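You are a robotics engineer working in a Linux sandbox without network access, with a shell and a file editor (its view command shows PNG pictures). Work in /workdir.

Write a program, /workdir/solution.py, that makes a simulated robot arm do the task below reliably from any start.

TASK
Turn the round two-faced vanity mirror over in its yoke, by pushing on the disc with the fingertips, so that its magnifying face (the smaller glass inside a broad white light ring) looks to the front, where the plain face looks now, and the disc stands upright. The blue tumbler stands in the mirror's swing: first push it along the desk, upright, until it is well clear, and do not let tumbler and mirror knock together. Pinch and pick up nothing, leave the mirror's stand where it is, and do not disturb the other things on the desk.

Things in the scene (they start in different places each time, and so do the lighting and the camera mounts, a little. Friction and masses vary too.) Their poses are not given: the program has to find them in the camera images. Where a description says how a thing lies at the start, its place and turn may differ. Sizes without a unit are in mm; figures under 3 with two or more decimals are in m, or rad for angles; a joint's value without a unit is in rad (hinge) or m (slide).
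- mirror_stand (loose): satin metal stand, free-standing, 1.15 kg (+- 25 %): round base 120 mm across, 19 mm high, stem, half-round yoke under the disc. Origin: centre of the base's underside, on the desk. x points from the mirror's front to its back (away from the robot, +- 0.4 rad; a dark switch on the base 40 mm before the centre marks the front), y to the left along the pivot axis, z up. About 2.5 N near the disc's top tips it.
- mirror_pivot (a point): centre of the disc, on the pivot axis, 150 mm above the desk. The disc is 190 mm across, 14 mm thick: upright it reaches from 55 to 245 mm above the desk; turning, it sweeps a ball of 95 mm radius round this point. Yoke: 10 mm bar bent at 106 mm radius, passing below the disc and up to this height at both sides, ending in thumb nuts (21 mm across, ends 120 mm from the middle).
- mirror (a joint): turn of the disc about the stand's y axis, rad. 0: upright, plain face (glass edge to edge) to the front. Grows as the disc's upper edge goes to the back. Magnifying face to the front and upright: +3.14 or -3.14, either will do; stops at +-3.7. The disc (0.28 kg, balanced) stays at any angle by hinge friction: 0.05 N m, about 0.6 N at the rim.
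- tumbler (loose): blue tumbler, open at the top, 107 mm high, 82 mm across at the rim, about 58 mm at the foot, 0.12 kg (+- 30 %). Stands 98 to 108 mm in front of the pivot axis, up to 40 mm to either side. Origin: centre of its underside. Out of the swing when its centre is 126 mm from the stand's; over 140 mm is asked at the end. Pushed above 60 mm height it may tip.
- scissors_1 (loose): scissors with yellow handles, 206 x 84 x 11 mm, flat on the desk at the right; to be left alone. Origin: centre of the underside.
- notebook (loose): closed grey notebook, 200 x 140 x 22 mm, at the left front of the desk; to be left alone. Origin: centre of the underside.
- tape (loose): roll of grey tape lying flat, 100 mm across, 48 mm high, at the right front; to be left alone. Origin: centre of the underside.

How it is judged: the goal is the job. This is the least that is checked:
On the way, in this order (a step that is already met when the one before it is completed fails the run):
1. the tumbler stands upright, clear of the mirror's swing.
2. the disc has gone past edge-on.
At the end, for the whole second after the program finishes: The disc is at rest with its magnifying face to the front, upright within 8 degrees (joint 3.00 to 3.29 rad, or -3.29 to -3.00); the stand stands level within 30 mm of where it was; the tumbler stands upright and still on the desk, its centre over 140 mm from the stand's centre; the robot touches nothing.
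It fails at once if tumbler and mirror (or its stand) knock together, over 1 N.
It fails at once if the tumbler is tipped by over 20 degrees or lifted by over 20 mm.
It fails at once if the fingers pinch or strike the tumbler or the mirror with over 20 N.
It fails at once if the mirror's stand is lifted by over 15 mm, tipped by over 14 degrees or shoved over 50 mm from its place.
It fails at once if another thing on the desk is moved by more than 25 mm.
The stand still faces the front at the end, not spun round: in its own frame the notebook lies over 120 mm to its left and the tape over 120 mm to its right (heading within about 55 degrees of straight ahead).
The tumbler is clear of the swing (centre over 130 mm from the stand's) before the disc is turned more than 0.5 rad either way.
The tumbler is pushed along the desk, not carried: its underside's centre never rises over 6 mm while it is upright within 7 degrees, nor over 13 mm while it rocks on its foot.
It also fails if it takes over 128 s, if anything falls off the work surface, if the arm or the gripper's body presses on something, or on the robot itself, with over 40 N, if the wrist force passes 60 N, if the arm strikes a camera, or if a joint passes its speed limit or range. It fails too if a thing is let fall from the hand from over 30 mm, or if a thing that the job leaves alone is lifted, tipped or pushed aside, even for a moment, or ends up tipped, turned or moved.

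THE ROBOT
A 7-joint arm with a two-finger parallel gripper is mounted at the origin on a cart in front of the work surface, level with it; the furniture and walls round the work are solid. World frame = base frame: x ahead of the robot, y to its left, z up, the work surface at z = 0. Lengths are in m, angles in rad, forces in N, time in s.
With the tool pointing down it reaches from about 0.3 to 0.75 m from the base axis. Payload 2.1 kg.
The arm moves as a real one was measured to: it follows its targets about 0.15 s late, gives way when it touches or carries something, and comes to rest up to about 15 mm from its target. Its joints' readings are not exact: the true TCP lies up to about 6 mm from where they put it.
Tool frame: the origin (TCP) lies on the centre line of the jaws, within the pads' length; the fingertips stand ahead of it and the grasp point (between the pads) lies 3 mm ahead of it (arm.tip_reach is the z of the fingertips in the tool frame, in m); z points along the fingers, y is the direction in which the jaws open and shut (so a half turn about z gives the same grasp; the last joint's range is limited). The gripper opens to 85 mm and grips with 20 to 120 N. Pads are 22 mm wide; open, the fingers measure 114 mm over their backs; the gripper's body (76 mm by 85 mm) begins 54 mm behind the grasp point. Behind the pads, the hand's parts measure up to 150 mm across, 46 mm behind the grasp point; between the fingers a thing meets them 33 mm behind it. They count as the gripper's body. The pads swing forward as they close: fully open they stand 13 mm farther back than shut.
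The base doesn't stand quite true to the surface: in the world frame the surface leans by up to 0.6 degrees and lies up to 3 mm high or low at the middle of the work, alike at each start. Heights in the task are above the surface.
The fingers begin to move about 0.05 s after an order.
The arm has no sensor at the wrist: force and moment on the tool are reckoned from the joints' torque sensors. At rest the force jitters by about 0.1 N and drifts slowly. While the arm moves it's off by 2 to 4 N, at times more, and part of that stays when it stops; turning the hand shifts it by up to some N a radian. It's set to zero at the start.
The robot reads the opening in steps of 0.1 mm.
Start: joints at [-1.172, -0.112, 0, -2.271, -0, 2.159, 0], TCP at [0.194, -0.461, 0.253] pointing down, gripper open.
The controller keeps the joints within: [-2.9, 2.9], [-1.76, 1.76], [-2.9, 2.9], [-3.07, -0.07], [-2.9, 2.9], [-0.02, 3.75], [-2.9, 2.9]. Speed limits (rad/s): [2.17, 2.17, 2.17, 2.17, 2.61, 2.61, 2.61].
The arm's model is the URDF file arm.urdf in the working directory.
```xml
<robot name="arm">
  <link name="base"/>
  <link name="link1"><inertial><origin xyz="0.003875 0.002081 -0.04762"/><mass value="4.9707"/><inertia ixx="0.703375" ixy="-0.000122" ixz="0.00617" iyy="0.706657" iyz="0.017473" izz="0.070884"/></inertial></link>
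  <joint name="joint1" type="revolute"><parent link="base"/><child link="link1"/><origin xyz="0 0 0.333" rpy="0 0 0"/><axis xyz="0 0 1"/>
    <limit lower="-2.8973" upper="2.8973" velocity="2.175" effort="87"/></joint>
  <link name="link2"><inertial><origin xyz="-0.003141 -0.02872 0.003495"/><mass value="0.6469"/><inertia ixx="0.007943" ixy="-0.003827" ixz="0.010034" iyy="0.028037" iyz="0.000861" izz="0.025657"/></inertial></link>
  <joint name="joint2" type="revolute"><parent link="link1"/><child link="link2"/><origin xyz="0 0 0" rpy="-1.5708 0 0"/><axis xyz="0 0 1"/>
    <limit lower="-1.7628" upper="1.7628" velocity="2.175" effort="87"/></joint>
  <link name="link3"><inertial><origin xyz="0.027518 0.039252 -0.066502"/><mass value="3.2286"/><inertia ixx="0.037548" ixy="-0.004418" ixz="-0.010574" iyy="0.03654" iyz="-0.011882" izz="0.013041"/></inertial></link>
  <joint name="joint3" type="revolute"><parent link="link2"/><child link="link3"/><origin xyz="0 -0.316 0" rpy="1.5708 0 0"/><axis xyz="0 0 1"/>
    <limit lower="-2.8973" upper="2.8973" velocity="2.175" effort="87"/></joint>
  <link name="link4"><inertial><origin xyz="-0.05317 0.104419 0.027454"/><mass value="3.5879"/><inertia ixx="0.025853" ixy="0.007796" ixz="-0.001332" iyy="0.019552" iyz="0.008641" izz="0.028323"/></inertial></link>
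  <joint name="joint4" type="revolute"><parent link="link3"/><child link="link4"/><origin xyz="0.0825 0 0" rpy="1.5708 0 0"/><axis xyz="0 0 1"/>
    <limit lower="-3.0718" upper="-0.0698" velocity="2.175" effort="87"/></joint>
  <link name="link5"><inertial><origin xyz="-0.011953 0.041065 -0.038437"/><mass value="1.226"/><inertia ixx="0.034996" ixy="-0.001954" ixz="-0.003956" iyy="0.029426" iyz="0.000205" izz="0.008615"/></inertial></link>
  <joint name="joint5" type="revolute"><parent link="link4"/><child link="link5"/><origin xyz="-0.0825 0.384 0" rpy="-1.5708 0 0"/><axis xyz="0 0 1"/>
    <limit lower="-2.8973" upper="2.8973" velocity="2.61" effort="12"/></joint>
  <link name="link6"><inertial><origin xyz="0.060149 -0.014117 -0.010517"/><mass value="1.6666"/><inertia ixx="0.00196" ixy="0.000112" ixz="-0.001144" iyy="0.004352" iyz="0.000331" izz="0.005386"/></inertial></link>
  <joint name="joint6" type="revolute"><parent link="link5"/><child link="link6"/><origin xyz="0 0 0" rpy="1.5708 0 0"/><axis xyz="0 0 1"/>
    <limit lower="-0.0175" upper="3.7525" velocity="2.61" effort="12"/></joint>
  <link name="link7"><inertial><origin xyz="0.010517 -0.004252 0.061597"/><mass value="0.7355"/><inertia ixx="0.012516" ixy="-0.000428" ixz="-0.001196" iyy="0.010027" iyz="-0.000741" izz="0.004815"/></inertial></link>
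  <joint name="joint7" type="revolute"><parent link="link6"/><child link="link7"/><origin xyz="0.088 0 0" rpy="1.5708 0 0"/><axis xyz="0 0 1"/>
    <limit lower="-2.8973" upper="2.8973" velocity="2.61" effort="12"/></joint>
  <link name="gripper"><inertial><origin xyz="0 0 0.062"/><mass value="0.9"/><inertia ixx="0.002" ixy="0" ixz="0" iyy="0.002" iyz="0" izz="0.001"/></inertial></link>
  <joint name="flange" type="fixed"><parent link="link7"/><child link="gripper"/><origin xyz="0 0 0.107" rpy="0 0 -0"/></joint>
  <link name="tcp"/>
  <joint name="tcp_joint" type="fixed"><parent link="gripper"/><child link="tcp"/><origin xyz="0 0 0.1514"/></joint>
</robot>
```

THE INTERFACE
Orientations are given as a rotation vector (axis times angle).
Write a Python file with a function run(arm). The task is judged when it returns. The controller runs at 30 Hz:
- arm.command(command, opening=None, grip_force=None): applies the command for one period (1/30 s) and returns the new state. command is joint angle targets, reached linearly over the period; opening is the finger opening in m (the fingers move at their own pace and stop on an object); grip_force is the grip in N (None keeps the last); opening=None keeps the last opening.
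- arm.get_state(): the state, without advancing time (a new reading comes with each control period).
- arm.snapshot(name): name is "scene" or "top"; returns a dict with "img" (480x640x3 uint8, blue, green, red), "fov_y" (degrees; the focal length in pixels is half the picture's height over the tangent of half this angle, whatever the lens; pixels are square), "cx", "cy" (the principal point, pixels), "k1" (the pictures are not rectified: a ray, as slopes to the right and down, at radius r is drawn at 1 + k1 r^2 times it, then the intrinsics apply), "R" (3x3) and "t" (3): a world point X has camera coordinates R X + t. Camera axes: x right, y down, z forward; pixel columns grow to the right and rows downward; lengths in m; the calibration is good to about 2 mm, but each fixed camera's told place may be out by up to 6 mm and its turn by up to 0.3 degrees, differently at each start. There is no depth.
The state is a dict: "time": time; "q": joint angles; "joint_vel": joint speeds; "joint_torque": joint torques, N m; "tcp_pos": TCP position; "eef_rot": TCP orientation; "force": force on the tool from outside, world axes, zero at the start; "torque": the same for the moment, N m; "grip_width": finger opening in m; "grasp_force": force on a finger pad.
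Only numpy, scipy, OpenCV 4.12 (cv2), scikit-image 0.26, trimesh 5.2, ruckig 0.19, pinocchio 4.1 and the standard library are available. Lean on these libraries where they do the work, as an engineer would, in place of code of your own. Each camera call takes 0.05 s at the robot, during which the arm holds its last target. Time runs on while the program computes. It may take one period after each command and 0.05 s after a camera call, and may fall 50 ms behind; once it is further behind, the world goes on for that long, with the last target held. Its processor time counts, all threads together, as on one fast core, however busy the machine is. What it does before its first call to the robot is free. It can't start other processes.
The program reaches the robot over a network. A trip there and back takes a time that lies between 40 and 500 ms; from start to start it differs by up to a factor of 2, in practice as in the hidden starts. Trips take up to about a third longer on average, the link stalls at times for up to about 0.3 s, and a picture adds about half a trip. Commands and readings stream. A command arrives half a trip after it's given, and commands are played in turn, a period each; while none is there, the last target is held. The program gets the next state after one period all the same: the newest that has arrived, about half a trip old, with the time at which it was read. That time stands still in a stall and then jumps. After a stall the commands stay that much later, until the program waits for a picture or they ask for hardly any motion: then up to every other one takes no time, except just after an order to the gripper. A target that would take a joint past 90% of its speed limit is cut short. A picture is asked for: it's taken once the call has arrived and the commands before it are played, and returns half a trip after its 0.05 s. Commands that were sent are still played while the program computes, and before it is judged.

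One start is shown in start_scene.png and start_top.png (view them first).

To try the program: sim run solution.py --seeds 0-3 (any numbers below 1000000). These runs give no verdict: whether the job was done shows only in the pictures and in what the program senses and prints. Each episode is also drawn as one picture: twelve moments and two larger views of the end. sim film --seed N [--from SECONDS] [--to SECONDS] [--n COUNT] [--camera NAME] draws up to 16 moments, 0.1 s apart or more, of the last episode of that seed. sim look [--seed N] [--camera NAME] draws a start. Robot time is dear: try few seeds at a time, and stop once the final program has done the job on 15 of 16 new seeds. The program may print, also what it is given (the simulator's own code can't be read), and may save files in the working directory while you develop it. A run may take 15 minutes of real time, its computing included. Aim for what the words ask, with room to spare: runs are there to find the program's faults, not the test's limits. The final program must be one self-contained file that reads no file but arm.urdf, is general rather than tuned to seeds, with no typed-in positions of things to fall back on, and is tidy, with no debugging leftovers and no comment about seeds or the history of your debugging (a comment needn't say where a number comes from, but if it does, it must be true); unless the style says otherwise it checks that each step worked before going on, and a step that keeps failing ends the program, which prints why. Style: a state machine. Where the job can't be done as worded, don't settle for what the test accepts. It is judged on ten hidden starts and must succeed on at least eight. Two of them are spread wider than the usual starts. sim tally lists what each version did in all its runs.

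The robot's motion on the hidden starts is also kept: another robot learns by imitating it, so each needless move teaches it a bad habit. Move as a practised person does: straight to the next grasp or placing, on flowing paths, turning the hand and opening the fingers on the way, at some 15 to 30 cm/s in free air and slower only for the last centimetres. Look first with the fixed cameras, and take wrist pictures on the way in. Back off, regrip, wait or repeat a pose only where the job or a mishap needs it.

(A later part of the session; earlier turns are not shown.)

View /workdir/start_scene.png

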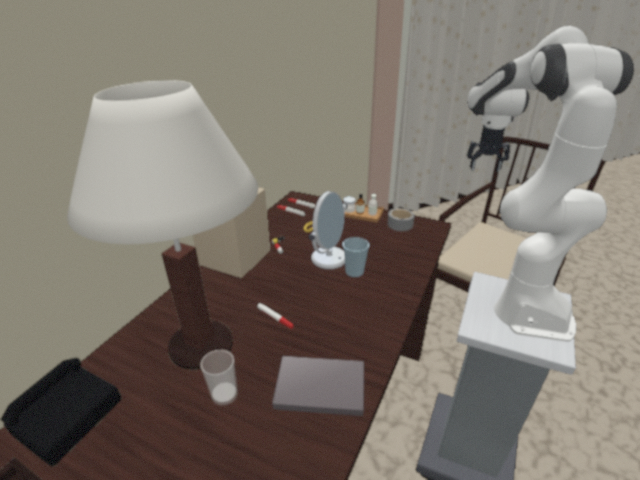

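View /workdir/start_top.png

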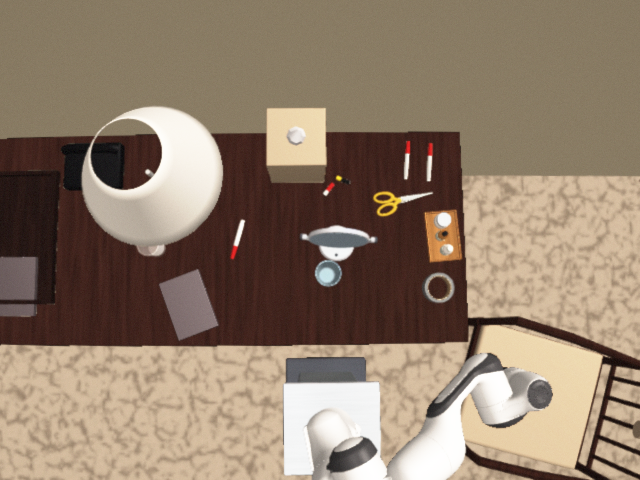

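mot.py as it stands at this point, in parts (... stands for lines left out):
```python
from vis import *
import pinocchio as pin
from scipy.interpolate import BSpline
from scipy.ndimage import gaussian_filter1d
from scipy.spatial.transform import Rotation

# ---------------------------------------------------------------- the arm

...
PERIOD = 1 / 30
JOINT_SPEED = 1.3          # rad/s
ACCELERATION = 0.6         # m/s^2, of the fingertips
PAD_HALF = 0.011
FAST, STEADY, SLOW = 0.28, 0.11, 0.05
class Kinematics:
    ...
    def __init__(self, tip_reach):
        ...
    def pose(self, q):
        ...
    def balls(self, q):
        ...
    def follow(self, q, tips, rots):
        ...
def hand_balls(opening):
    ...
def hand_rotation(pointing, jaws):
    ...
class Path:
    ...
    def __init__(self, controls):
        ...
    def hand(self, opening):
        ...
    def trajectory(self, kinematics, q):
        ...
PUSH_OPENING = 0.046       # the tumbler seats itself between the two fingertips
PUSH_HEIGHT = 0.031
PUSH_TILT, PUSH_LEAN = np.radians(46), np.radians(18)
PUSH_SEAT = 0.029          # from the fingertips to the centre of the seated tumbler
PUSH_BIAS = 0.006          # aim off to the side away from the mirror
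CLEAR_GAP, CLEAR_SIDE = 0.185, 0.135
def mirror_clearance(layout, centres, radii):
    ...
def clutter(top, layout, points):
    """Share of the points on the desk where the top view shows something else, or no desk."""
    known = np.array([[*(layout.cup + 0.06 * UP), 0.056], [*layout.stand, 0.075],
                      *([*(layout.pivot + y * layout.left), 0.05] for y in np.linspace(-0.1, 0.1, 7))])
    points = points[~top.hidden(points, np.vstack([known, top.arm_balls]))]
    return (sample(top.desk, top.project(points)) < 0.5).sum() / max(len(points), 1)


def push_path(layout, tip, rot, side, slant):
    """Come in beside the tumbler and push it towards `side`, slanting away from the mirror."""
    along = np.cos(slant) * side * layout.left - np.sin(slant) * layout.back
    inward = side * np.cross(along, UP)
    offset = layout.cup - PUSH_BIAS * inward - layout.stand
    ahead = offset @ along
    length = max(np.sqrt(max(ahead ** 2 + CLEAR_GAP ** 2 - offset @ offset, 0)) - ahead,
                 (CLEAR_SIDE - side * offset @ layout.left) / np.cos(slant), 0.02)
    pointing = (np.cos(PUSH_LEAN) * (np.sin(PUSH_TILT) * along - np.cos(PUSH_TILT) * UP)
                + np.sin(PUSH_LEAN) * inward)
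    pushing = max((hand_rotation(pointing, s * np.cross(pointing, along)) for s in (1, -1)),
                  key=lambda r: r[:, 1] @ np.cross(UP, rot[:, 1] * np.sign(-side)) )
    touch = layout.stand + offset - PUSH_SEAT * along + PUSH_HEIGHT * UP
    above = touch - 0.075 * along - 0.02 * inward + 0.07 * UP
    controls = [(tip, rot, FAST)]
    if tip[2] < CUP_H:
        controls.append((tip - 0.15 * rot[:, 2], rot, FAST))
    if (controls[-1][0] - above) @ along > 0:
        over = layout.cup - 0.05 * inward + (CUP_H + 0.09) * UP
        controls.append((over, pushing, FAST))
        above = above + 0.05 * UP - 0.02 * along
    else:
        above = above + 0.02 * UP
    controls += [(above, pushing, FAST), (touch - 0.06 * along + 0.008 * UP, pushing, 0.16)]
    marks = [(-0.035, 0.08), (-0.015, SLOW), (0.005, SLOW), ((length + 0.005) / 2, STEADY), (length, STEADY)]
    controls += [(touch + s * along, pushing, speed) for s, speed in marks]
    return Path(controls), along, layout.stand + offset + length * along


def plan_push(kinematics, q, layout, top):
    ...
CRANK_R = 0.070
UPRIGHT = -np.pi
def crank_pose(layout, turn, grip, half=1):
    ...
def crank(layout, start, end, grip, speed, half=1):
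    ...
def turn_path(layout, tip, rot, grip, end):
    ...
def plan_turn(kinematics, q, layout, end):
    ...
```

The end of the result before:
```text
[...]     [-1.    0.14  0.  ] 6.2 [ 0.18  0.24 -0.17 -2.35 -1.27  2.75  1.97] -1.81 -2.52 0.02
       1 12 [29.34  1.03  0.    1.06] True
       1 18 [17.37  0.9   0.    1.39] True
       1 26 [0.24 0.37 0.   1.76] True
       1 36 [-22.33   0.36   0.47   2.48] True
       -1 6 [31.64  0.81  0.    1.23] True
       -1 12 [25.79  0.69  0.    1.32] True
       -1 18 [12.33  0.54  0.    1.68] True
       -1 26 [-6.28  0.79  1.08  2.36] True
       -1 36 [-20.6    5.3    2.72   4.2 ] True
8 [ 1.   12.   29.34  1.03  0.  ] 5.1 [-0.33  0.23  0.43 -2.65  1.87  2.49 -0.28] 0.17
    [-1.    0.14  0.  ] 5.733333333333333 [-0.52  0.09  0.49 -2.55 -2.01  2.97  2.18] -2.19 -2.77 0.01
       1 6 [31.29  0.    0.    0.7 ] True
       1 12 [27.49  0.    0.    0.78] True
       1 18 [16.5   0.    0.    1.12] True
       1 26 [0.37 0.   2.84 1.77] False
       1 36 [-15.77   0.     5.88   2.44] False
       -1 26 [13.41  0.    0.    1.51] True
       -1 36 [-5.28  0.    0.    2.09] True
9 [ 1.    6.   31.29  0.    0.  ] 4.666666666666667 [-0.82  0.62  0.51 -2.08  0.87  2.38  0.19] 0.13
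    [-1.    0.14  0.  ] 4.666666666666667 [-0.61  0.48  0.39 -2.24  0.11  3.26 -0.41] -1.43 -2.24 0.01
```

```bash
cd /workdir; cat > tq.py <<'E'
from mot import *
import mot
np.set_printoptions(precision=2,suppress=True,linewidth=200)
K=Kinematics(.022); q0=np.array([-1.172, -0.112, 0, -2.271, -0, 2.159, 0])
L=Layout([0.562,0.228,0.932,0.061,0.503,0.14])
K.high=K.high+0; 
for side in (1,-1):
    p,a,g=push_path(L,*K.pose(q0),side,.2)
    for n in range(10,len(p.tips),15):
        j=K.follow(q0,p.tips[:n],p.rots[:n])
        print(side,n,p.tips[n],None if j is None else j[-1])
E
python tq.py
```

```text
1 10 [ 0.21 -0.43  0.23] [-1.15 -0.16  0.05 -2.33 -0.04  2.15  0.19]
1 25 [ 0.24 -0.38  0.23] [-1.11 -0.22  0.15 -2.39 -0.1   2.11  0.52]
1 40 [ 0.27 -0.33  0.22] [-1.05 -0.23  0.24 -2.39 -0.12  2.02  0.85]
1 55 [ 0.29 -0.28  0.22] [-0.99 -0.19  0.32 -2.35 -0.13  1.91  1.19]
1 70 [ 0.32 -0.23  0.22] [-0.91 -0.1   0.37 -2.27 -0.11  1.79  1.52]
1 85 [ 0.35 -0.18  0.21] [-0.82  0.01  0.39 -2.17 -0.07  1.67  1.84]
1 100 [ 0.38 -0.13  0.21] [-0.73  0.12  0.38 -2.06 -0.01  1.58  2.14]
1 115 [ 0.41 -0.08  0.2 ] [-0.63  0.23  0.35 -1.95  0.07  1.52  2.42]
1 130 [ 0.44 -0.03  0.19] [-0.52  0.33  0.3  -1.85  0.18  1.49  2.66]
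1 145 [0.47 0.01 0.19] None
1 160 [0.51 0.05 0.18] None
1 175 [0.56 0.08 0.15] None
1 190 [0.59 0.08 0.1 ] None
1 205 [0.58 0.1  0.05] None
1 220 [0.53 0.12 0.03] None
1 235 [0.47 0.15 0.03] None
1 250 [0.42 0.17 0.03] None
-1 10 [ 0.21 -0.42  0.23] [-1.15 -0.2   0.02 -2.39  0.04  2.22  0.01]
-1 25 [ 0.24 -0.37  0.23] [-1.09 -0.36  0.05 -2.57  0.11  2.31  0.03]
-1 40 [ 0.26 -0.32  0.22] [-1.   -0.51  0.08 -2.73  0.19  2.4   0.08]
-1 55 [ 0.29 -0.26  0.22] [-0.89 -0.65  0.11 -2.87  0.26  2.48  0.15]
-1 70 [ 0.31 -0.21  0.21] [-0.75 -0.77  0.17 -3.    0.32  2.57  0.26]
-1 85 [ 0.33 -0.15  0.21] None
-1 100 [ 0.36 -0.1   0.21] None
-1 115 [ 0.38 -0.04  0.2 ] None
-1 130 [0.4  0.01 0.19] None
-1 145 [0.42 0.07 0.19] None
-1 160 [0.43 0.13 0.17] None
-1 175 [0.43 0.18 0.15] None
-1 190 [0.42 0.2  0.1 ] None
-1 205 [0.44 0.2  0.04] None
-1 220 [0.48 0.15 0.03] None
-1 235 [0.52 0.11 0.03] None
-1 250 [0.56 0.06 0.03] None
```

```bash
cd /workdir; python - <<'E'
s=open('mot.py').read()
a=s.index("def push_path"); 
s=s[:a]+'''def between(first, second, share):
    """The rotation that lies `share` of the way from the first to the second."""
    return pin.exp3(share * pin.log3(second @ first.T)) @ first


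def joint_effort(targets):
    """How much the joints travel, with a surcharge for nearing the elbow's limit."""
    return np.linalg.norm(np.diff(targets, axis=0), axis=1).sum() + 5 * max(-2.8 - targets[:, 3].min(), 0)


def push_path(layout, tip, rot, side, slant, jaws):
    """Come in beside the tumbler and push it towards `side`, slanting away from the mirror.
    Returns the path and the place where the tumbler will stand."""
    along = np.cos(slant) * side * layout.left - np.sin(slant) * layout.back
    inward = side * np.cross(along, UP)
    offset = layout.cup - PUSH_BIAS * inward - layout.stand
    ahead = offset @ along
    length = max(np.sqrt(max(ahead ** 2 + CLEAR_GAP ** 2 - offset @ offset, 0)) - ahead,
                 (CLEAR_SIDE - side * offset @ layout.left) / np.cos(slant), 0.02)
    pointing = (np.cos(PUSH_LEAN) * (np.sin(PUSH_TILT) * along - np.cos(PUSH_TILT) * UP)
                + np.sin(PUSH_LEAN) * inward)
    pushing = hand_rotation(pointing, jaws * np.cross(pointing, along))
    touch = layout.stand + offset - PUSH_SEAT * along + PUSH_HEIGHT * UP
    above = touch - 0.08 * along - 0.015 * inward + 0.08 * UP
    controls = [(tip, rot, FAST)]
    if tip[2] < CUP_H:
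        controls.append((tip - 0.15 * rot[:, 2], rot, FAST))
    if (controls[-1][0] - above) @ along > 0.05:
        over = layout.cup - 0.03 * inward + 0.03 * along + (CUP_H + 0.09) * UP
        controls.append((over, between(rot, pushing, 0.55), FAST))
        above = above + 0.06 * UP - 0.01 * along
    elif tip[2] > CUP_H:
        controls.append((0.4 * tip + 0.6 * above + 0.02 * UP, between(rot, pushing, 0.7), FAST))
    controls += [(above, pushing, FAST), (touch - 0.06 * along + 0.01 * UP, pushing, 0.16)]
    marks = [(-0.035, 0.08), (-0.015, SLOW), (0.005, SLOW), ((length + 0.005) / 2, STEADY), (length, STEADY)]
    controls += [(touch + s * along, pushing, speed) for s, speed in marks]
    return Path(controls), layout.stand + offset + length * along


def plan_push(kinematics, q, layout, top):
    """The easiest push that keeps the hand off the mirror and the tumbler on bare desk."""
    options = []
    for side, slant, jaws in product((1, -1), np.radians([6, 11, 16, 22]), (1, -1)):
        path, goal = push_path(layout, *kinematics.pose(q), side, slant, jaws)
        if unit(layout.cup - layout.stand) @ unit(path.tips[-1] - path.tips[-2]) < 0.12:
            continue
        centres, radii = path.hand(PUSH_OPENING)
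        clearance = mirror_clearance(layout, centres, radii)
        track = np.linspace(layout.cup, goal, 12)[:, None, None] + np.multiply.outer(
            [0.015, 0.03, 0.045, 0.06], FLAT_RING[::2])
        in_the_way = clutter(top, layout, track.reshape(-1, 3))
        if clearance < 0.008 or in_the_way > 0.05:
            continue
        targets = path.trajectory(kinematics, q)
        if targets is not None:
            under_hand = clutter(top, layout, centres[centres[..., 2] - radii < 0.1][::5] * [1, 1, 0])
            cost = (path.length + 0.1 * joint_effort(targets) + 30 * max(0.03 - clearance, 0)
                    + 20 * in_the_way + 3 * under_hand)
            options.append((cost, targets, goal, (side, np.degrees(slant), clearance, in_the_way, under_hand)))
    if not options:
        raise StepFailed("there is no free way to push the tumbler")
    return min(options, key=lambda option: option[0])[1:]


CRANK_R = 0.070
LAST_TILT = np.radians(40)
UPRIGHT = -np.pi
Posture = namedtuple("Posture", "first_tilt lean")


def crank_pose(layout, turn, posture, half=1):
    """Fingertips on the magnifying face of the disc when it stands at `turn`. half: +1 on the half
    that starts on top, -1 on the other. The hand tilts as it goes under, to keep clear of the disc."""
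    under = np.clip((-turn - 1.0) / (np.pi - 1.0), 0, 1)
    tilt = posture.first_tilt + (LAST_TILT - posture.first_tilt) * under ** 1.5
    lean = posture.lean * tilt / LAST_TILT
    pointing = np.sin(tilt) * layout.back + np.cos(tilt) * (np.sin(lean) * layout.left - np.cos(lean) * UP)
    rot = hand_rotation(pointing, np.cross(pointing, layout.back))
    spoke, normal = layout.disc_axes(turn)
    standoff = DISC_HALF + PAD_HALF * np.hypot(rot[:, 0] @ normal, 0.1)
    return layout.pivot + half * CRANK_R * spoke + standoff * normal, rot


def crank(layout, start, end, posture, half=1):
    """Control points that follow the disc from one turn to another, slowing towards the end."""
    turns = np.linspace(start, end, int(abs(end - start) / 0.15) + 2)
    return [(*crank_pose(layout, turn, posture, half), np.interp(abs(end - turn), [0.1, 0.6], [SLOW, STEADY]))
            for turn in turns]


def turn_path(layout, tip, rot, posture, end):
    """Rise from the tumbler, reach over the disc, draw its top edge forward, down and under."""
    _, hooking = crank_pose(layout, 0, posture)
    edge = layout.pivot + DISC_R * layout.spoke + DISC_HALF * layout.back
    hook = edge + (PAD_HALF + 0.022 + 0.026 * np.tan(posture.first_tilt)) * layout.back - 0.026 * UP
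    away = tip - 0.075 * rot[:, 2]
    over = edge - 0.03 * layout.back + 0.05 * UP
    rising = (0.75 * away + 0.25 * over) * [1, 1, 0] + (over[2] - 0.04) * UP
    return Path([(tip, rot, FAST), (away, rot, FAST), (rising, between(rot, hooking, 0.6), FAST),
                 (over, hooking, FAST),
                 (hook - 0.062 * hooking[:, 2] + 0.018 * layout.back, hooking, 0.2),
                 (hook - 0.012 * hooking[:, 2] + 0.006 * layout.back, hooking, 0.12),
                 (hook - 0.008 * layout.back, hooking, 0.07),
                 (hook - 0.028 * layout.back, hooking, SLOW),
                 *crank(layout, min(layout.turn - 0.25, -0.15), end, posture)])


def cup_clearance(layout, centres, radii):
    """Least distance of the balls from the tumbler."""
    height = centres[..., 2]
    sideways = np.linalg.norm((centres - layout.cup)[..., :2], axis=-1) - cup_radius(np.minimum(height, CUP_H))
    return (np.hypot(np.maximum(sideways, 0), np.maximum(height - CUP_H, 0)) - radii).min()


def plan_turn(kinematics, q, layout, end):
    """The stroke that is easiest on the joints and keeps the hand off the tumbler."""
    options = []
    for posture in map(Posture._make, product(np.radians([8, 17, 26]), np.radians([-30, -15, 0, 15, 30]))):
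        path = turn_path(layout, *kinematics.pose(q), posture, end)
        centres, radii = path.hand(0.0)
        clearance = cup_clearance(layout, centres[len(centres) // 2:], radii)
        targets = path.trajectory(kinematics, q) if clearance > 0.015 else None
        if targets is not None:
            cost = joint_effort(targets) + 3 * posture.first_tilt + 0.5 * abs(posture.lean)
            options.append((cost, targets, posture, path))
    if not options:
        raise StepFailed("the arm cannot reach round the disc")
    return min(options, key=lambda option: option[0])[1:]
'''
s=s.replace("DBG=True\n","").replace("import pinocchio as pin","from collections import namedtuple\nfrom itertools import product\nimport pinocchio as pin")
open('mot.py','w').write(s)
E
cat > tq.py <<'E'
from mot import *
import mot,time
np.set_printoptions(precision=2,suppress=True,linewidth=220)
mot.clutter=lambda *a:0
K=Kinematics(.022); q0=np.array([-1.172, -0.112, 0, -2.271, -0, 2.159, 0])
rng=np.random.default_rng(0)
def balls(T,op):
    b=hand_balls(op); P=[K.pose(q) for q in T]
    return np.array([p+b[:,:3]@R.T for p,R in P]),b[:,3],np.array([p for p,R in P])
for i in range(40):
    r=rng.uniform(.48,.75); az=rng.uniform(-.35,.42); rel=rng.uniform(-.72,.72); h=az+rel
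    st=r*level(az); y0=rng.uniform(-.04,.04); cup=st-.103*level(h)+y0*level(h+np.pi/2)
    L=Layout([*st[:2],h,rng.uniform(-.3,.3),*cup[:2]])
    print(np.array([r,az,rel,y0,L.turn]),end=' ')
    try:
        t=time.process_time()
        T,goal,info=plan_push(K,q0,L,None)
        c,rad,tips=balls(T,PUSH_OPENING)
        n=np.argmax((np.linalg.norm((tips-L.cup)[:,:2],axis=1)<.05)&(tips[:,2]<.05))
        print('push',info[0],round(info[1]),'clr',round(info[2]*1e3),'cup',round(1e3*cup_clearance(L,c[:n],rad)),'T %.1f eff %.1f'%(len(T)/30,joint_effort(T)),end=' ')
        L2=L.changed(cup=goal)
        T2,po,path=plan_turn(K,T[-1],L2,-2.9)
        c,rad,tips=balls(T2,0.0)
        n=np.argmax((tips-L.pivot)@L.back)
        print('| turn',np.degrees(po).round(),'clr',round(1e3*mirror_clearance(L2,c[:n],rad)),round(1e3*mirror_clearance(L.changed(turn=-2.9),c[-1:,2:][:,rad[2:]>.012],rad[2:][rad[2:]>.012])),'T %.1f eff %.1f'%(len(T2)/30,joint_effort(T2)),T2[-1],'q4',T2[:,3].max().round(2),min(T[:,3].min(),T2[:,3].min()).round(2),'cpu %.1f'%(time.process_time()-t))
    except StepFailed as e: print(e)
E
OMP_NUM_THREADS=1 python tq.py
```

```text
[ 0.65 -0.14 -0.66 -0.04  0.19] push -1 6 clr 31 cup 15 T 5.5 eff 4.0 | turn [  8. -30.] clr 36 15 T 5.2 eff 3.2 [ 0.36  0.5  -0.27 -1.98 -0.88  2.31  1.45] q4 -1.44 -2.42 cpu 0.3
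[0.73 0.12 0.33 0.   0.26] push 1 6 clr 32 cup 15 T 5.5 eff 2.8 | turn [ 17. -15.] clr 30 17 T 5.3 eff 3.5 [ 0.05  0.51  0.02 -2.22 -0.13  3.4  -0.33] q4 -1.4 -2.27 cpu 0.4
[ 0.7  -0.35  0.51 -0.04  0.14] push -1 6 clr 31 cup 15 T 4.8 eff 2.9 | turn [ 17. -30.] clr 29 16 T 5.6 eff 4.5 [-0.21  0.51 -0.19 -2.34 -0.11  3.62 -0.54] q4 -1.7 -2.38 cpu 0.3
[ 0.53  0.31  0.06 -0.02 -0.05] push 1 16 clr 26 cup 14 T 5.5 eff 2.2 | turn [ 8. 30.] clr 35 17 T 5.1 eff 4.7 [ 0.28  0.07 -0.07 -2.6   1.82  2.65 -1.72] q4 -2.13 -2.71 cpu 0.3
[ 0.49 -0.25  0.25  0.01  0.07] push 1 6 clr 33 cup 16 T 4.3 eff 1.8 | turn [ 8. 30.] clr 35 17 T 5.1 eff 4.3 [-0.23  0.01 -0.24 -2.68  1.56  2.52 -1.73] q4 -2.21 -2.78 cpu 0.3
[0.58 0.42 0.69 0.01 0.09] push 1 6 clr 33 cup 15 T 6.0 eff 3.6 | turn [ 8. 30.] clr 35 17 T 5.0 eff 3.1 [-0.09  0.36  0.22 -2.18  0.95  2.28 -1.58] q4 -1.8 -2.52 cpu 0.3
[ 0.67 -0.05 -0.53  0.02  0.02] push 1 11 clr 29 cup 15 T 5.0 eff 2.8 | turn [17. 30.] clr 29 18 T 5.4 eff 4.3 [-0.09  0.46  0.07 -2.46  0.03  3.68  0.66] q4 -1.9 -2.54 cpu 0.3
[ 0.56  0.02  0.56  0.03 -0.09] push 1 6 clr 32 cup 16 T 4.6 eff 2.1 | turn [ 8. 30.] clr 34 17 T 4.9 eff 3.3 [-0.41  0.27  0.17 -2.32  1.12  2.36 -1.62] q4 -1.95 -2.41 cpu 0.3
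[ 0.63 -0.1   0.14 -0.01 -0.07] push 1 16 clr 25 cup 15 T 5.1 eff 2.2 | turn [8. 0.] clr 34 17 T 4.9 eff 3.7 [-0.65  0.37  0.56 -2.5   0.26  3.43 -0.48] q4 -1.73 -2.5 cpu 0.3
[ 0.72 -0.18  0.18 -0.03  0.2 ] push -1 6 clr 32 cup 15 T 5.3 eff 2.8 | turn [ 17. -15.] clr 30 16 T 5.3 eff 4.0 [ 0.16  0.52 -0.37 -2.24 -0.22  3.4   0.04] q4 -1.45 -2.35 cpu 0.4
[ 0.69 -0.17  0.54 -0.04 -0.1 ] push -1 6 clr 32 cup 15 T 5.2 eff 3.1 | turn [ 17. -30.] clr 29 16 T 5.4 eff 4.4 [-0.14  0.5  -0.07 -2.37 -0.08  3.63 -0.63] q4 -1.83 -2.42 cpu 0.3
[ 0.52 -0.    0.43 -0.02 -0.27] push -1 11 clr 29 cup 16 T 5.3 eff 3.6 | turn [ 8. 30.] clr 34 17 T 5.3 eff 5.3 [-0.07  0.14 -0.2  -2.51  1.34  2.4  -1.69] q4 -2.18 -2.81 cpu 0.3
[ 0.59 -0.2  -0.59  0.01 -0.12] push 1 11 clr 31 cup 16 T 4.8 eff 3.0 | turn [  8. -30.] clr 33 15 T 5.6 eff 5.3 [ 0.05  0.33  0.02 -2.22 -1.12  2.3   1.6 ] q4 -1.85 -2.72 cpu 0.5
[ 0.66 -0.2   0.64 -0.01 -0.24] push -1 11 clr 30 cup 15 T 5.3 eff 3.1 | turn [ 8. 15.] clr 33 17 T 5.4 eff 5.1 [-0.66  0.43  0.31 -2.1   0.96  2.58 -1.57] q4 -1.61 -2.53 cpu 0.4
[ 0.65  0.36 -0.09  0.04 -0.  ] push 1 6 clr 32 cup 14 T 5.3 eff 2.4 | turn [8. 0.] clr 34 17 T 5.0 eff 4.8 [ 0.79  0.38 -0.5  -2.44 -0.46  3.42  0.58] q4 -1.63 -2.46 cpu 0.4
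[ 0.59  0.13  0.71  0.04 -0.02] push 1 6 clr 32 cup 15 T 5.4 eff 3.1 | turn [ 8. 30.] clr 34 17 T 4.9 eff 3.0 [-0.39  0.39  0.24 -2.14  0.91  2.27 -1.56] q4 -1.78 -2.42 cpu 0.3
[ 0.68  0.03  0.04  0.02 -0.05] push 1 6 clr 32 cup 15 T 5.0 eff 2.0 | turn [8. 0.] clr 34 17 T 4.9 eff 3.9 [-0.06  0.41  0.07 -2.35 -0.1   3.36  0.02] q4 -1.47 -2.35 cpu 0.4
[ 0.68  0.2   0.62 -0.03  0.14] push -1 6 clr 32 cup 15 T 6.0 eff 5.3 | turn [  8. -30.] clr 34 15 T 6.8 eff 9.1 [-1.81 -0.82  2.03 -2.2   2.18  2.61 -2.36] q4 -1.5 -2.69 cpu 0.3
[ 0.73  0.4  -0.7   0.03  0.29] push 1 6 clr 28 cup 15 T 5.8 eff 4.0 | turn [17. 30.] clr 30 18 T 6.0 eff 5.2 [ 0.91  0.62 -0.5  -2.22 -0.1   3.52  1.18] q4 -1.54 -2.74 cpu 0.5
[ 0.74 -0.24  0.68  0.03  0.19] there is no free way to push the tumbler
[ 0.61 -0.17  0.43  0.03 -0.14] push 1 6 clr 32 cup 14 T 4.4 eff 2.0 | turn [ 8. 30.] clr 33 17 T 4.8 eff 3.4 [-0.67  0.33  0.29 -2.25  1.17  2.49 -1.52] q4 -1.8 -2.32 cpu 0.2
[ 0.63 -0.01  0.62 -0.04  0.14] push -1 6 clr 32 cup 16 T 5.3 eff 3.4 | turn [ 8. 30.] clr 34 17 T 6.0 eff 5.5 [-0.48  0.42  0.22 -2.09  0.98  2.33 -1.51] q4 -1.6 -2.64 cpu 0.4
[ 0.65 -0.33  0.32 -0.04  0.15] push -1 6 clr 31 cup 16 T 4.8 eff 2.7 | turn [  8. -15.] clr 35 16 T 5.5 eff 4.6 [-0.4   0.36  0.06 -2.49  0.01  3.49 -0.42] q4 -1.61 -2.49 cpu 0.4
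[ 0.62  0.37 -0.62  0.03 -0.26] push 1 11 clr 29 cup 16 T 5.4 eff 3.5 | turn [  8. -15.] clr 33 16 T 5.4 eff 5.3 [ 0.63  0.32 -0.09 -2.23 -1.14  2.54  1.7 ] q4 -1.82 -2.8 cpu 0.4
[ 0.57 -0.02  0.67  0.   -0.14] push 1 6 clr 33 cup 16 T 4.9 eff 2.6 | turn [ 8. 30.] clr 33 17 T 4.8 eff 3.0 [-0.51  0.33  0.2  -2.23  0.99  2.3  -1.6 ] q4 -1.91 -2.32 cpu 0.5
[ 0.55  0.33 -0.39 -0.03 -0.13] push -1 6 clr 32 cup 15 T 5.9 eff 4.2 | turn [  8. -30.] clr 33 15 T 4.8 eff 3.6 [ 0.49  0.18  0.08 -2.46 -1.35  2.43  1.66] q4 -2.05 -2.76 cpu 0.4
[ 0.64  0.08  0.45  0.   -0.13] push 1 6 clr 33 cup 15 T 5.2 eff 2.5 | turn [ 8. 30.] clr 33 17 T 4.8 eff 3.4 [-0.51  0.41  0.39 -2.16  1.07  2.51 -1.45] q4 -1.66 -2.27 cpu 0.6
[ 0.59  0.28  0.18  0.04 -0.08] push 1 6 clr 32 cup 15 T 5.1 eff 2.1 | turn [17. 30.] clr 28 18 T 4.9 eff 3.7 [-0.04  0.23  0.18 -2.4   1.6   2.6  -1.64] q4 -2.04 -2.51 cpu 0.4
[ 0.63  0.11  0.5  -0.03 -0.06] push -1 6 clr 32 cup 15 T 5.5 eff 3.4 | turn [ 8. 30.] clr 34 17 T 5.6 eff 5.2 [-0.33  0.39  0.21 -2.15  1.1   2.42 -1.5 ] q4 -1.67 -2.59 cpu 0.5
[ 0.73 -0.32  0.46 -0.01  0.2 ] push -1 6 clr 33 cup 14 T 5.3 eff 2.9 | turn [ 26. -30.] clr 24 16 T 5.5 eff 4.0 [-0.    0.59 -0.38 -2.26 -0.18  3.62 -0.35] q4 -1.77 -2.33 cpu 0.5
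[ 0.48 -0.07 -0.61  0.01 -0.14] push 1 11 clr 30 cup 15 T 4.8 eff 4.4 | turn [  8. -30.] clr 34 15 T 5.6 eff 6.1 [-0.14  0.13  0.41 -2.53 -1.17  2.26  1.76] q4 -2.24 -3.0 cpu 0.5
[ 0.67  0.38 -0.54  0.03 -0.26] push 1 6 clr 32 cup 15 T 5.6 eff 3.4 | turn [17. 30.] clr 28 18 T 5.2 eff 4.4 [ 0.4   0.46  0.01 -2.44  0.02  3.67  0.7 ] q4 -1.99 -2.73 cpu 0.4
[ 0.58 -0.02 -0.02  0.04  0.17] push 1 6 clr 31 cup 16 T 4.6 eff 2.0 | turn [8. 0.] clr 34 17 T 5.4 eff 4.9 [ 0.39  0.26 -0.48 -2.67 -0.32  3.53  0.33] q4 -1.86 -2.67 cpu 0.4
[ 0.56 -0.14  0.52  0.03  0.01] push 1 6 clr 32 cup 15 T 4.4 eff 2.0 | turn [ 8. 30.] clr 34 17 T 5.0 eff 3.4 [-0.55  0.25  0.15 -2.35  1.16  2.38 -1.62] q4 -1.92 -2.43 cpu 0.4
[ 0.57  0.42 -0.27 -0.03  0.23] push 1 22 clr 18 cup 15 T 5.9 eff 2.5 | turn [  8. -30.] clr 35 15 T 5.4 eff 5.1 [ 0.39  0.2   0.21 -2.43 -1.51  2.5   1.62] q4 -1.84 -2.62 cpu 0.4
[0.7  0.16 0.66 0.03 0.15] push 1 6 clr 32 cup 16 T 5.9 eff 4.4 | turn [ 8. 15.] clr 35 17 T 5.1 eff 3.5 [-0.42  0.55  0.46 -1.97  0.74  2.6  -1.43] q4 -1.22 -2.37 cpu 0.3
[ 0.71 -0.16 -0.52  0.01  0.13] push 1 11 clr 30 cup 16 T 5.0 eff 2.6 | turn [17. 30.] clr 29 18 T 5.4 eff 4.3 [-0.22  0.53  0.09 -2.3   0.03  3.6   0.64] q4 -1.65 -2.41 cpu 0.5
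[ 0.53 -0.05  0.59  0.    0.05] push 1 6 clr 33 cup 15 T 4.7 eff 2.2 | turn [ 8. 30.] clr 35 17 T 5.0 eff 3.3 [-0.4   0.2   0.05 -2.42  1.13  2.32 -1.69] q4 -2.05 -2.51 cpu 0.5
[ 0.53  0.06  0.03 -0.03  0.29] push -1 6 clr 28 cup 16 T 5.3 eff 3.3 | turn [ 26. -30.] clr 24 16 T 5.4 eff 4.6 [-0.24  0.08  0.39 -2.61 -2.06  2.63  1.83] q4 -2.31 -2.79 cpu 0.4
[ 0.63 -0.35  0.39  0.04  0.05] push 1 6 clr 31 cup 15 T 4.2 eff 2.0 | turn [  8. -15.] clr 35 16 T 5.0 eff 3.6 [-0.76  0.36  0.39 -2.52  0.1   3.5  -0.66] q4 -1.71 -2.52 cpu 0.3
```

```bash
cd /workdir; (cat vis.py; sed 1d mot.py; cat <<'E'

import pickle
def run(arm):
    K=Kinematics(arm.tip_reach)
    global clutter
    clutter=lambda *a:0
    q=arm.get_state()['q']
    L=Layout([0.6,0,0.1,0,0.5,0.01])
    # same motions, lifted clear of the things
    T,goal,_=plan_push(K,q,L,None)
    T2,po,path=plan_turn(K,T[-1],L.changed(cup=goal),-2.9)
    P=[K.pose(x) for x in np.vstack([T,T2])]
    lift=np.minimum(np.arange(len(P))/60,1)*0.23
    J=K.follow(q,np.array([p for p,R in P])+np.outer(lift,UP)+np.outer(lift,[-.2,0,0]),np.array([R for p,R in P]))
    log=[]
    def play(X,op=None):
        for x in X:
            s=arm.command(x,op); log.append((x,s))
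    t0=arm.get_state()['time']; arm.snapshot('top'); t1=arm.get_state()['time']
    play(J[:len(T)],0.046); play([J[len(T)-1]]*40); play(J[len(T):],0.002); play([J[-1]]*40)
    for d in (0.004,0.008,0.012,0.016,0.012,0.008,0.004,0,-.004,-.008,-.012):
        play([J[-1]+d]*15)
    print(t0,t1)
    pickle.dump(log,open('/workdir/data/dyn%d.pkl'%(t1*1000),'wb'))
E
) > dyn.py; sim run dyn.py --seeds 2-3; ls data; python -c "import matplotlib"
```

```text
seed 2: ran (20.13 s, 0.28 s of it while the program computed)
  peaks (forces smoothed over 0.04 s; joint_speed as a share of its limit): {'wrist_N': 1.8, 'joint_speed': 0.48}
  printed:
    0.175 0.5333
seed 3: ran (20.11 s, 0.26 s of it while the program computed)
  peaks (forces smoothed over 0.04 s; joint_speed as a share of its limit): {'wrist_N': 1.8, 'joint_speed': 0.47}
  printed:
    0.1583 0.5167
seed 2 drawn, picture: /workdir/pics/film_12_2.png
seed 3 drawn, picture: /workdir/pics/film_12_3.png
2 run
dyn516.pkl
dyn533.pkl
start0.pkl
start1.pkl
start2.pkl
start3.pkl
start4.pkl
start5.pkl
start6.pkl
start7.pkl
start8.pkl
start9.pkl
Traceback (most recent call last):
  File "<string>", line 1, in <module>
    import matplotlib
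ModuleNotFoundError: No module named 'matplotlib'
```

```bash
cd /workdir; cat > plot.py <<'E'
import numpy as np,cv2
def panel(ys,lim,W=1600,H=200,label=''):
    im=np.full((H,W,3),255,np.uint8); cv2.line(im,(0,H//2),(W,H//2),(180,180,180))
    for y,c in zip(ys,[(0,0,255),(0,160,0),(255,0,0),(0,0,0),(200,0,200)]):
        p=np.column_stack([np.linspace(0,W,len(y)),H/2-np.array(y)/lim*H/2]).astype(np.int32); cv2.polylines(im,[p],False,c,1,cv2.LINE_AA)
    cv2.putText(im,f'{label} +-{lim}',(5,15),0,.5,(0,0,0)); im[-1]=0
    return im
E
cat > ad.py <<'E'
from mot import *; from plot import *; import pickle
np.set_printoptions(precision=4,suppress=True,linewidth=200)
K=Kinematics(.022)
for f in ('533','516'):
    log=pickle.load(open(f'data/dyn{f}.pkl','rb'))
    C=np.array([c for c,s in log]);Q=np.array([s['q'] for c,s in log]);t=np.array([s['time'] for c,s in log])
    print(np.round(np.diff(t)*30,1)[:120]); print(((t-t[0])*30-np.arange(len(t))).round(1)[::15])
    k=np.arange(len(C))
    for j in range(7):
        e=[np.std(Q[:400,j]-np.interp(k-d,k,C[:,j])[:400]) for d in np.arange(0,25,.5)]; print(j,np.argmin(e)*.5,np.round(min(e),4),end=' | ')
    d=np.argmin([np.std(Q[:400]-np.column_stack([np.interp(k-d,k,c) for c in C.T])[:400]) for d in np.arange(0,25,.5)])*.5
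    Cd=np.column_stack([np.interp(k-d,k,c) for c in C.T]); print(d)
    E=Q-Cd; V=np.gradient(Cd,axis=0)*30
    X=np.array([K.pose(q)[0]-K.pose(c)[0] for q,c in zip(Q,Cd)])
    if f=='533': 
      cv2.imwrite('t.png',np.vstack([panel([E[:,j],V[:,j]*.04],.05,label=f'j{j+1}') for j in range(7)]+[panel(X.T,.03,label='xyz')]))
    print((Q[-165+14::15]-C[-166]))
E
python ad.py
```

View /workdir/t.png

```text
[1.  1.  1.  1.  0.7 1.3 0.8 1.  1.3 0.8 1.3 1.  1.  1.  0.7 0.7 1.2 1.3 1.  0.8 1.  1.2 1.  1.  1.  1.  1.  0.7 1.3 1.  1.  1.  0.8 1.2 1.  1.  0.5 1.2 1.  1.2 1.  1.  1.  1.  1.  0.7 1.3 1.  1.
 1.  0.5 1.3 1.3 0.5 1.5 0.7 1.3 1.  1.  0.7 1.  1.3 1.  0.8 1.3 0.8 1.2 0.7 0.7 1.3 1.  1.3 0.7 1.  1.3 1.  1.  1.  1.  1.  1.  1.  0.7 1.3 1.  1.  1.  1.  0.5 1.5 0.7 1.  1.3 0.8 0.7 1.  1.5 1.
 0.5 1.5 0.5 1.5 0.7 1.3 0.8 1.2 0.8 1.3 1.  0.7 1.3 1.  1.  1.  0.8 1.3 0.8 1.2 1.  1. ]
[ 0.  -0.2  0.   0.  -0.2  0.   0.  -0.2  0.   0.  -0.2 -0.2  0.  -0.2  0.  -0.2 -0.   0.   0.   0.   0.   0.   0.   0.  -0.2  0.  -0.2 -0.2  0.   0.   0.  -0.2  0.  -0.2  0.   0.  -0.2]
0 10.5 0.0068 | 1 15.0 0.0128 | 2 13.0 0.0069 | 3 13.5 0.0165 | 4 13.0 0.0126 | 5 13.5 0.0249 | 6 14.5 0.0204 | 13.5
[[-0.0118  0.0013  0.0154  0.008  -0.0206 -0.0257  0.0318]
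 [-0.0049  0.002   0.0154  0.008  -0.0164 -0.0201  0.0318]
 [ 0.0024  0.0035  0.0154  0.008  -0.0122 -0.0137  0.0318]
 [ 0.0091  0.0049  0.0154  0.008  -0.0082 -0.0074  0.0318]
 [ 0.0102  0.0056  0.0151  0.008  -0.0074 -0.0062  0.0318]
 [ 0.0099  0.0058  0.0088  0.008  -0.0074 -0.0062  0.0318]
 [ 0.0068  0.006   0.0048  0.0078 -0.0074 -0.0062  0.03  ]
 [ 0.003   0.006   0.0011  0.0051 -0.0074 -0.0062  0.0247]
 [-0.0009  0.006  -0.0026  0.0024 -0.0074 -0.0062  0.0185]
 [-0.0046  0.006  -0.0062 -0.0002 -0.0074 -0.0062  0.0126]
 [-0.0082  0.006  -0.0097 -0.0027 -0.0074 -0.0062  0.0068]]
[1.  1.  0.8 1.2 1.  1.  1.  1.  1.  1.3 0.7 1.  1.  1.  1.  1.3 0.8 1.  1.  1.  1.  1.  0.5 1.5 1.  0.8 1.5 0.8 1.  1.  1.  1.  1.  0.8 1.  1.3 1.  1.  1.  1.  0.8 1.3 0.8 1.  1.3 1.3 0.7 1.  1.
 1.  1.  1.  1.  1.  1.  1.  1.  1.  1.  1.  0.5 1.5 1.  1.3 0.7 1.  0.7 1.3 1.  1.  1.  1.  0.7 1.  1.3 1.  0.7 1.3 1.  1.  0.7 1.  1.3 1.  1.  1.  0.5 1.5 1.  1.2 0.7 1.  1.  1.  1.  1.  1.  1.
 1.  0.5 1.5 1.  1.  1.3 1.  0.8 1.  1.  1.  1.  1.  1.  1.3 0.7 1.  1.  1.  1.  0.8 1.5]
[ 0.   0.   0.  -0.  -0.   0.   0.2  0.2  0.2  0.   0.   0.   0.  -0.5  0.   0.2 -0.2  0.   0.  -0.2 -0.2 -0.2  0.   0.   0.   0.   0.   0.   0.   0.   0.   0.2  0.   0.  -0.2  0.  -0.5]
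0 10.5 0.0082 | 1 16.0 0.0127 | 2 13.0 0.0074 | 3 14.5 0.0163 | 4 13.5 0.0149 | 5 14.0 0.0246 | 6 15.0 0.0199 | 14.5
[[-0.0116  0.0013  0.0154  0.008  -0.0205 -0.0257  0.0318]
 [-0.0047  0.002   0.0154  0.008  -0.0163 -0.02    0.0318]
 [ 0.0024  0.0035  0.0154  0.008  -0.0122 -0.0137  0.0318]
 [ 0.0095  0.005   0.0154  0.008  -0.0081 -0.0072  0.0318]
 [ 0.0102  0.0056  0.0151  0.008  -0.0074 -0.0062  0.0318]
 [ 0.0099  0.0058  0.0088  0.008  -0.0074 -0.0062  0.0318]
 [ 0.0068  0.006   0.0048  0.0078 -0.0074 -0.0062  0.03  ]
 [ 0.003   0.006   0.0011  0.0051 -0.0074 -0.0062  0.0247]
 [-0.0006  0.006  -0.0024  0.0026 -0.0074 -0.0062  0.0189]
 [-0.0045  0.006  -0.0061 -0.0001 -0.0074 -0.0062  0.0128]
 [-0.0082  0.006  -0.0097 -0.0027 -0.0074 -0.0062  0.0068]]
```

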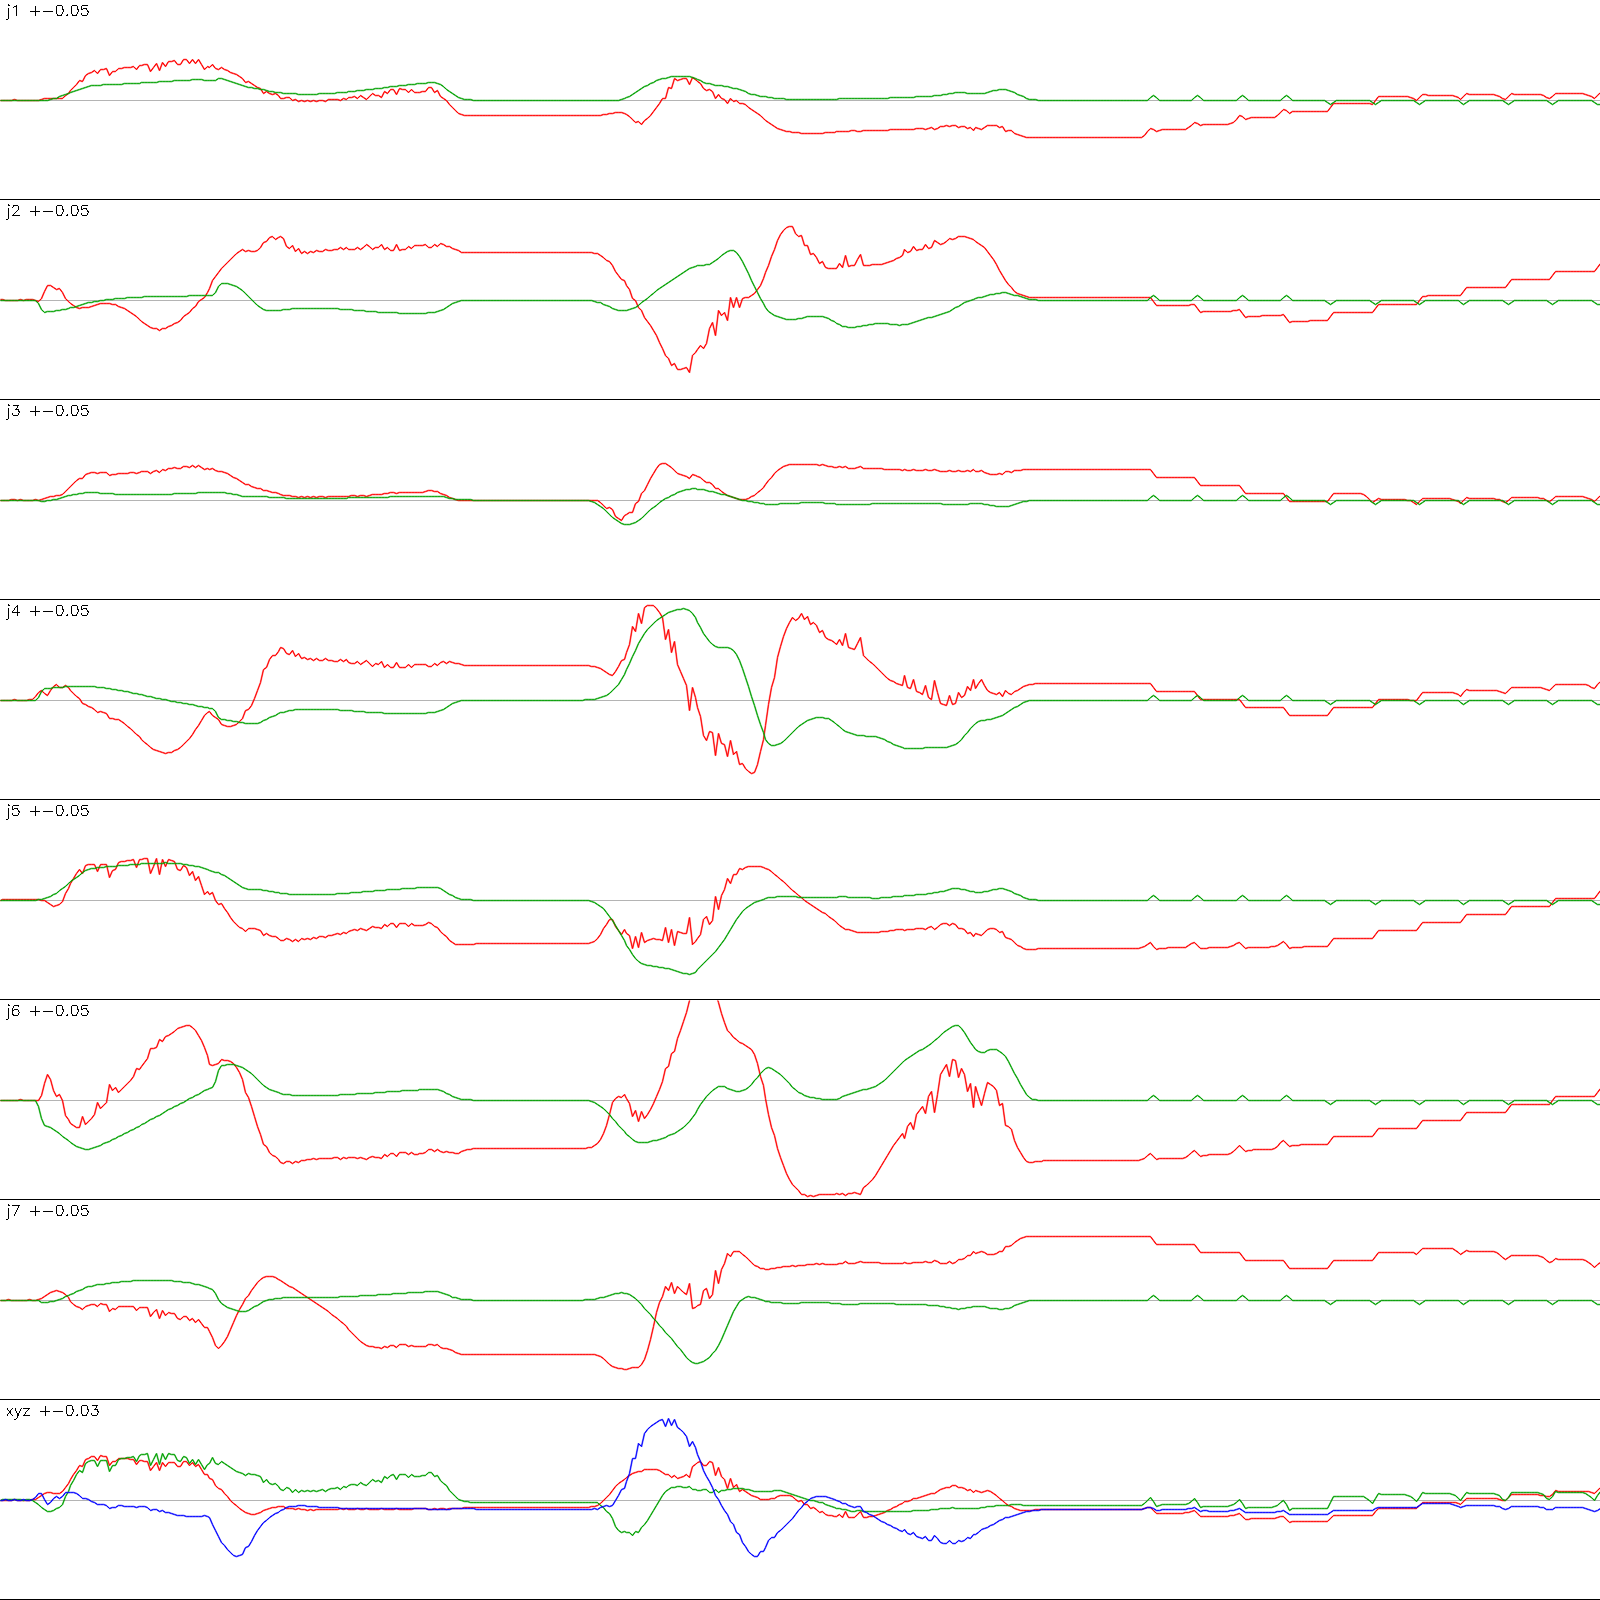

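```bash
cd /workdir; cat > ad.py <<'E'
from mot import *; from plot import *; import pickle
np.set_printoptions(precision=1,suppress=True,linewidth=200)
K=Kinematics(.022)
log=pickle.load(open(f'data/dyn533.pkl','rb'))
C=np.array([c for c,s in log]);Q=np.array([s['q'] for c,s in log])
PC=np.array([K.pose(c)[0] for c in C]);PQ=np.array([K.pose(c)[0] for c in Q]); k=np.arange(len(C))
ds=np.arange(5,16,.25); d=ds[np.argmin([np.std(PQ-np.column_stack([np.interp(k-d,k,c) for c in PC.T])) for d in ds])];print(d)
Cd=np.column_stack([np.interp(k-d,k,c) for c in C.T])
X=np.array([K.pose(q)[0]-K.pose(c)[0] for q,c in zip(Q,Cd)]);W=np.array([pin.log3(K.pose(q)[1]@K.pose(c)[1].T) for q,c in zip(Q,Cd)])
V=np.gradient(PC,axis=0)*30
cv2.imwrite('t.png',np.vstack([panel(X.T,.015,label='xyz'),panel(W.T,.08,label='rot'),panel(V.T,.3,label='v'),panel(np.array([s['force'] for c,s in log]).T,6,label='F')]))
print(1e3*(K.pose(Q[200])[0]-.022*K.pose(Q[200])[1][:,2]-log[200][1]['tcp_pos']))
E
python ad.py
```

View /workdir/t.png

```text
11.5
[0. 0. 0.]
```

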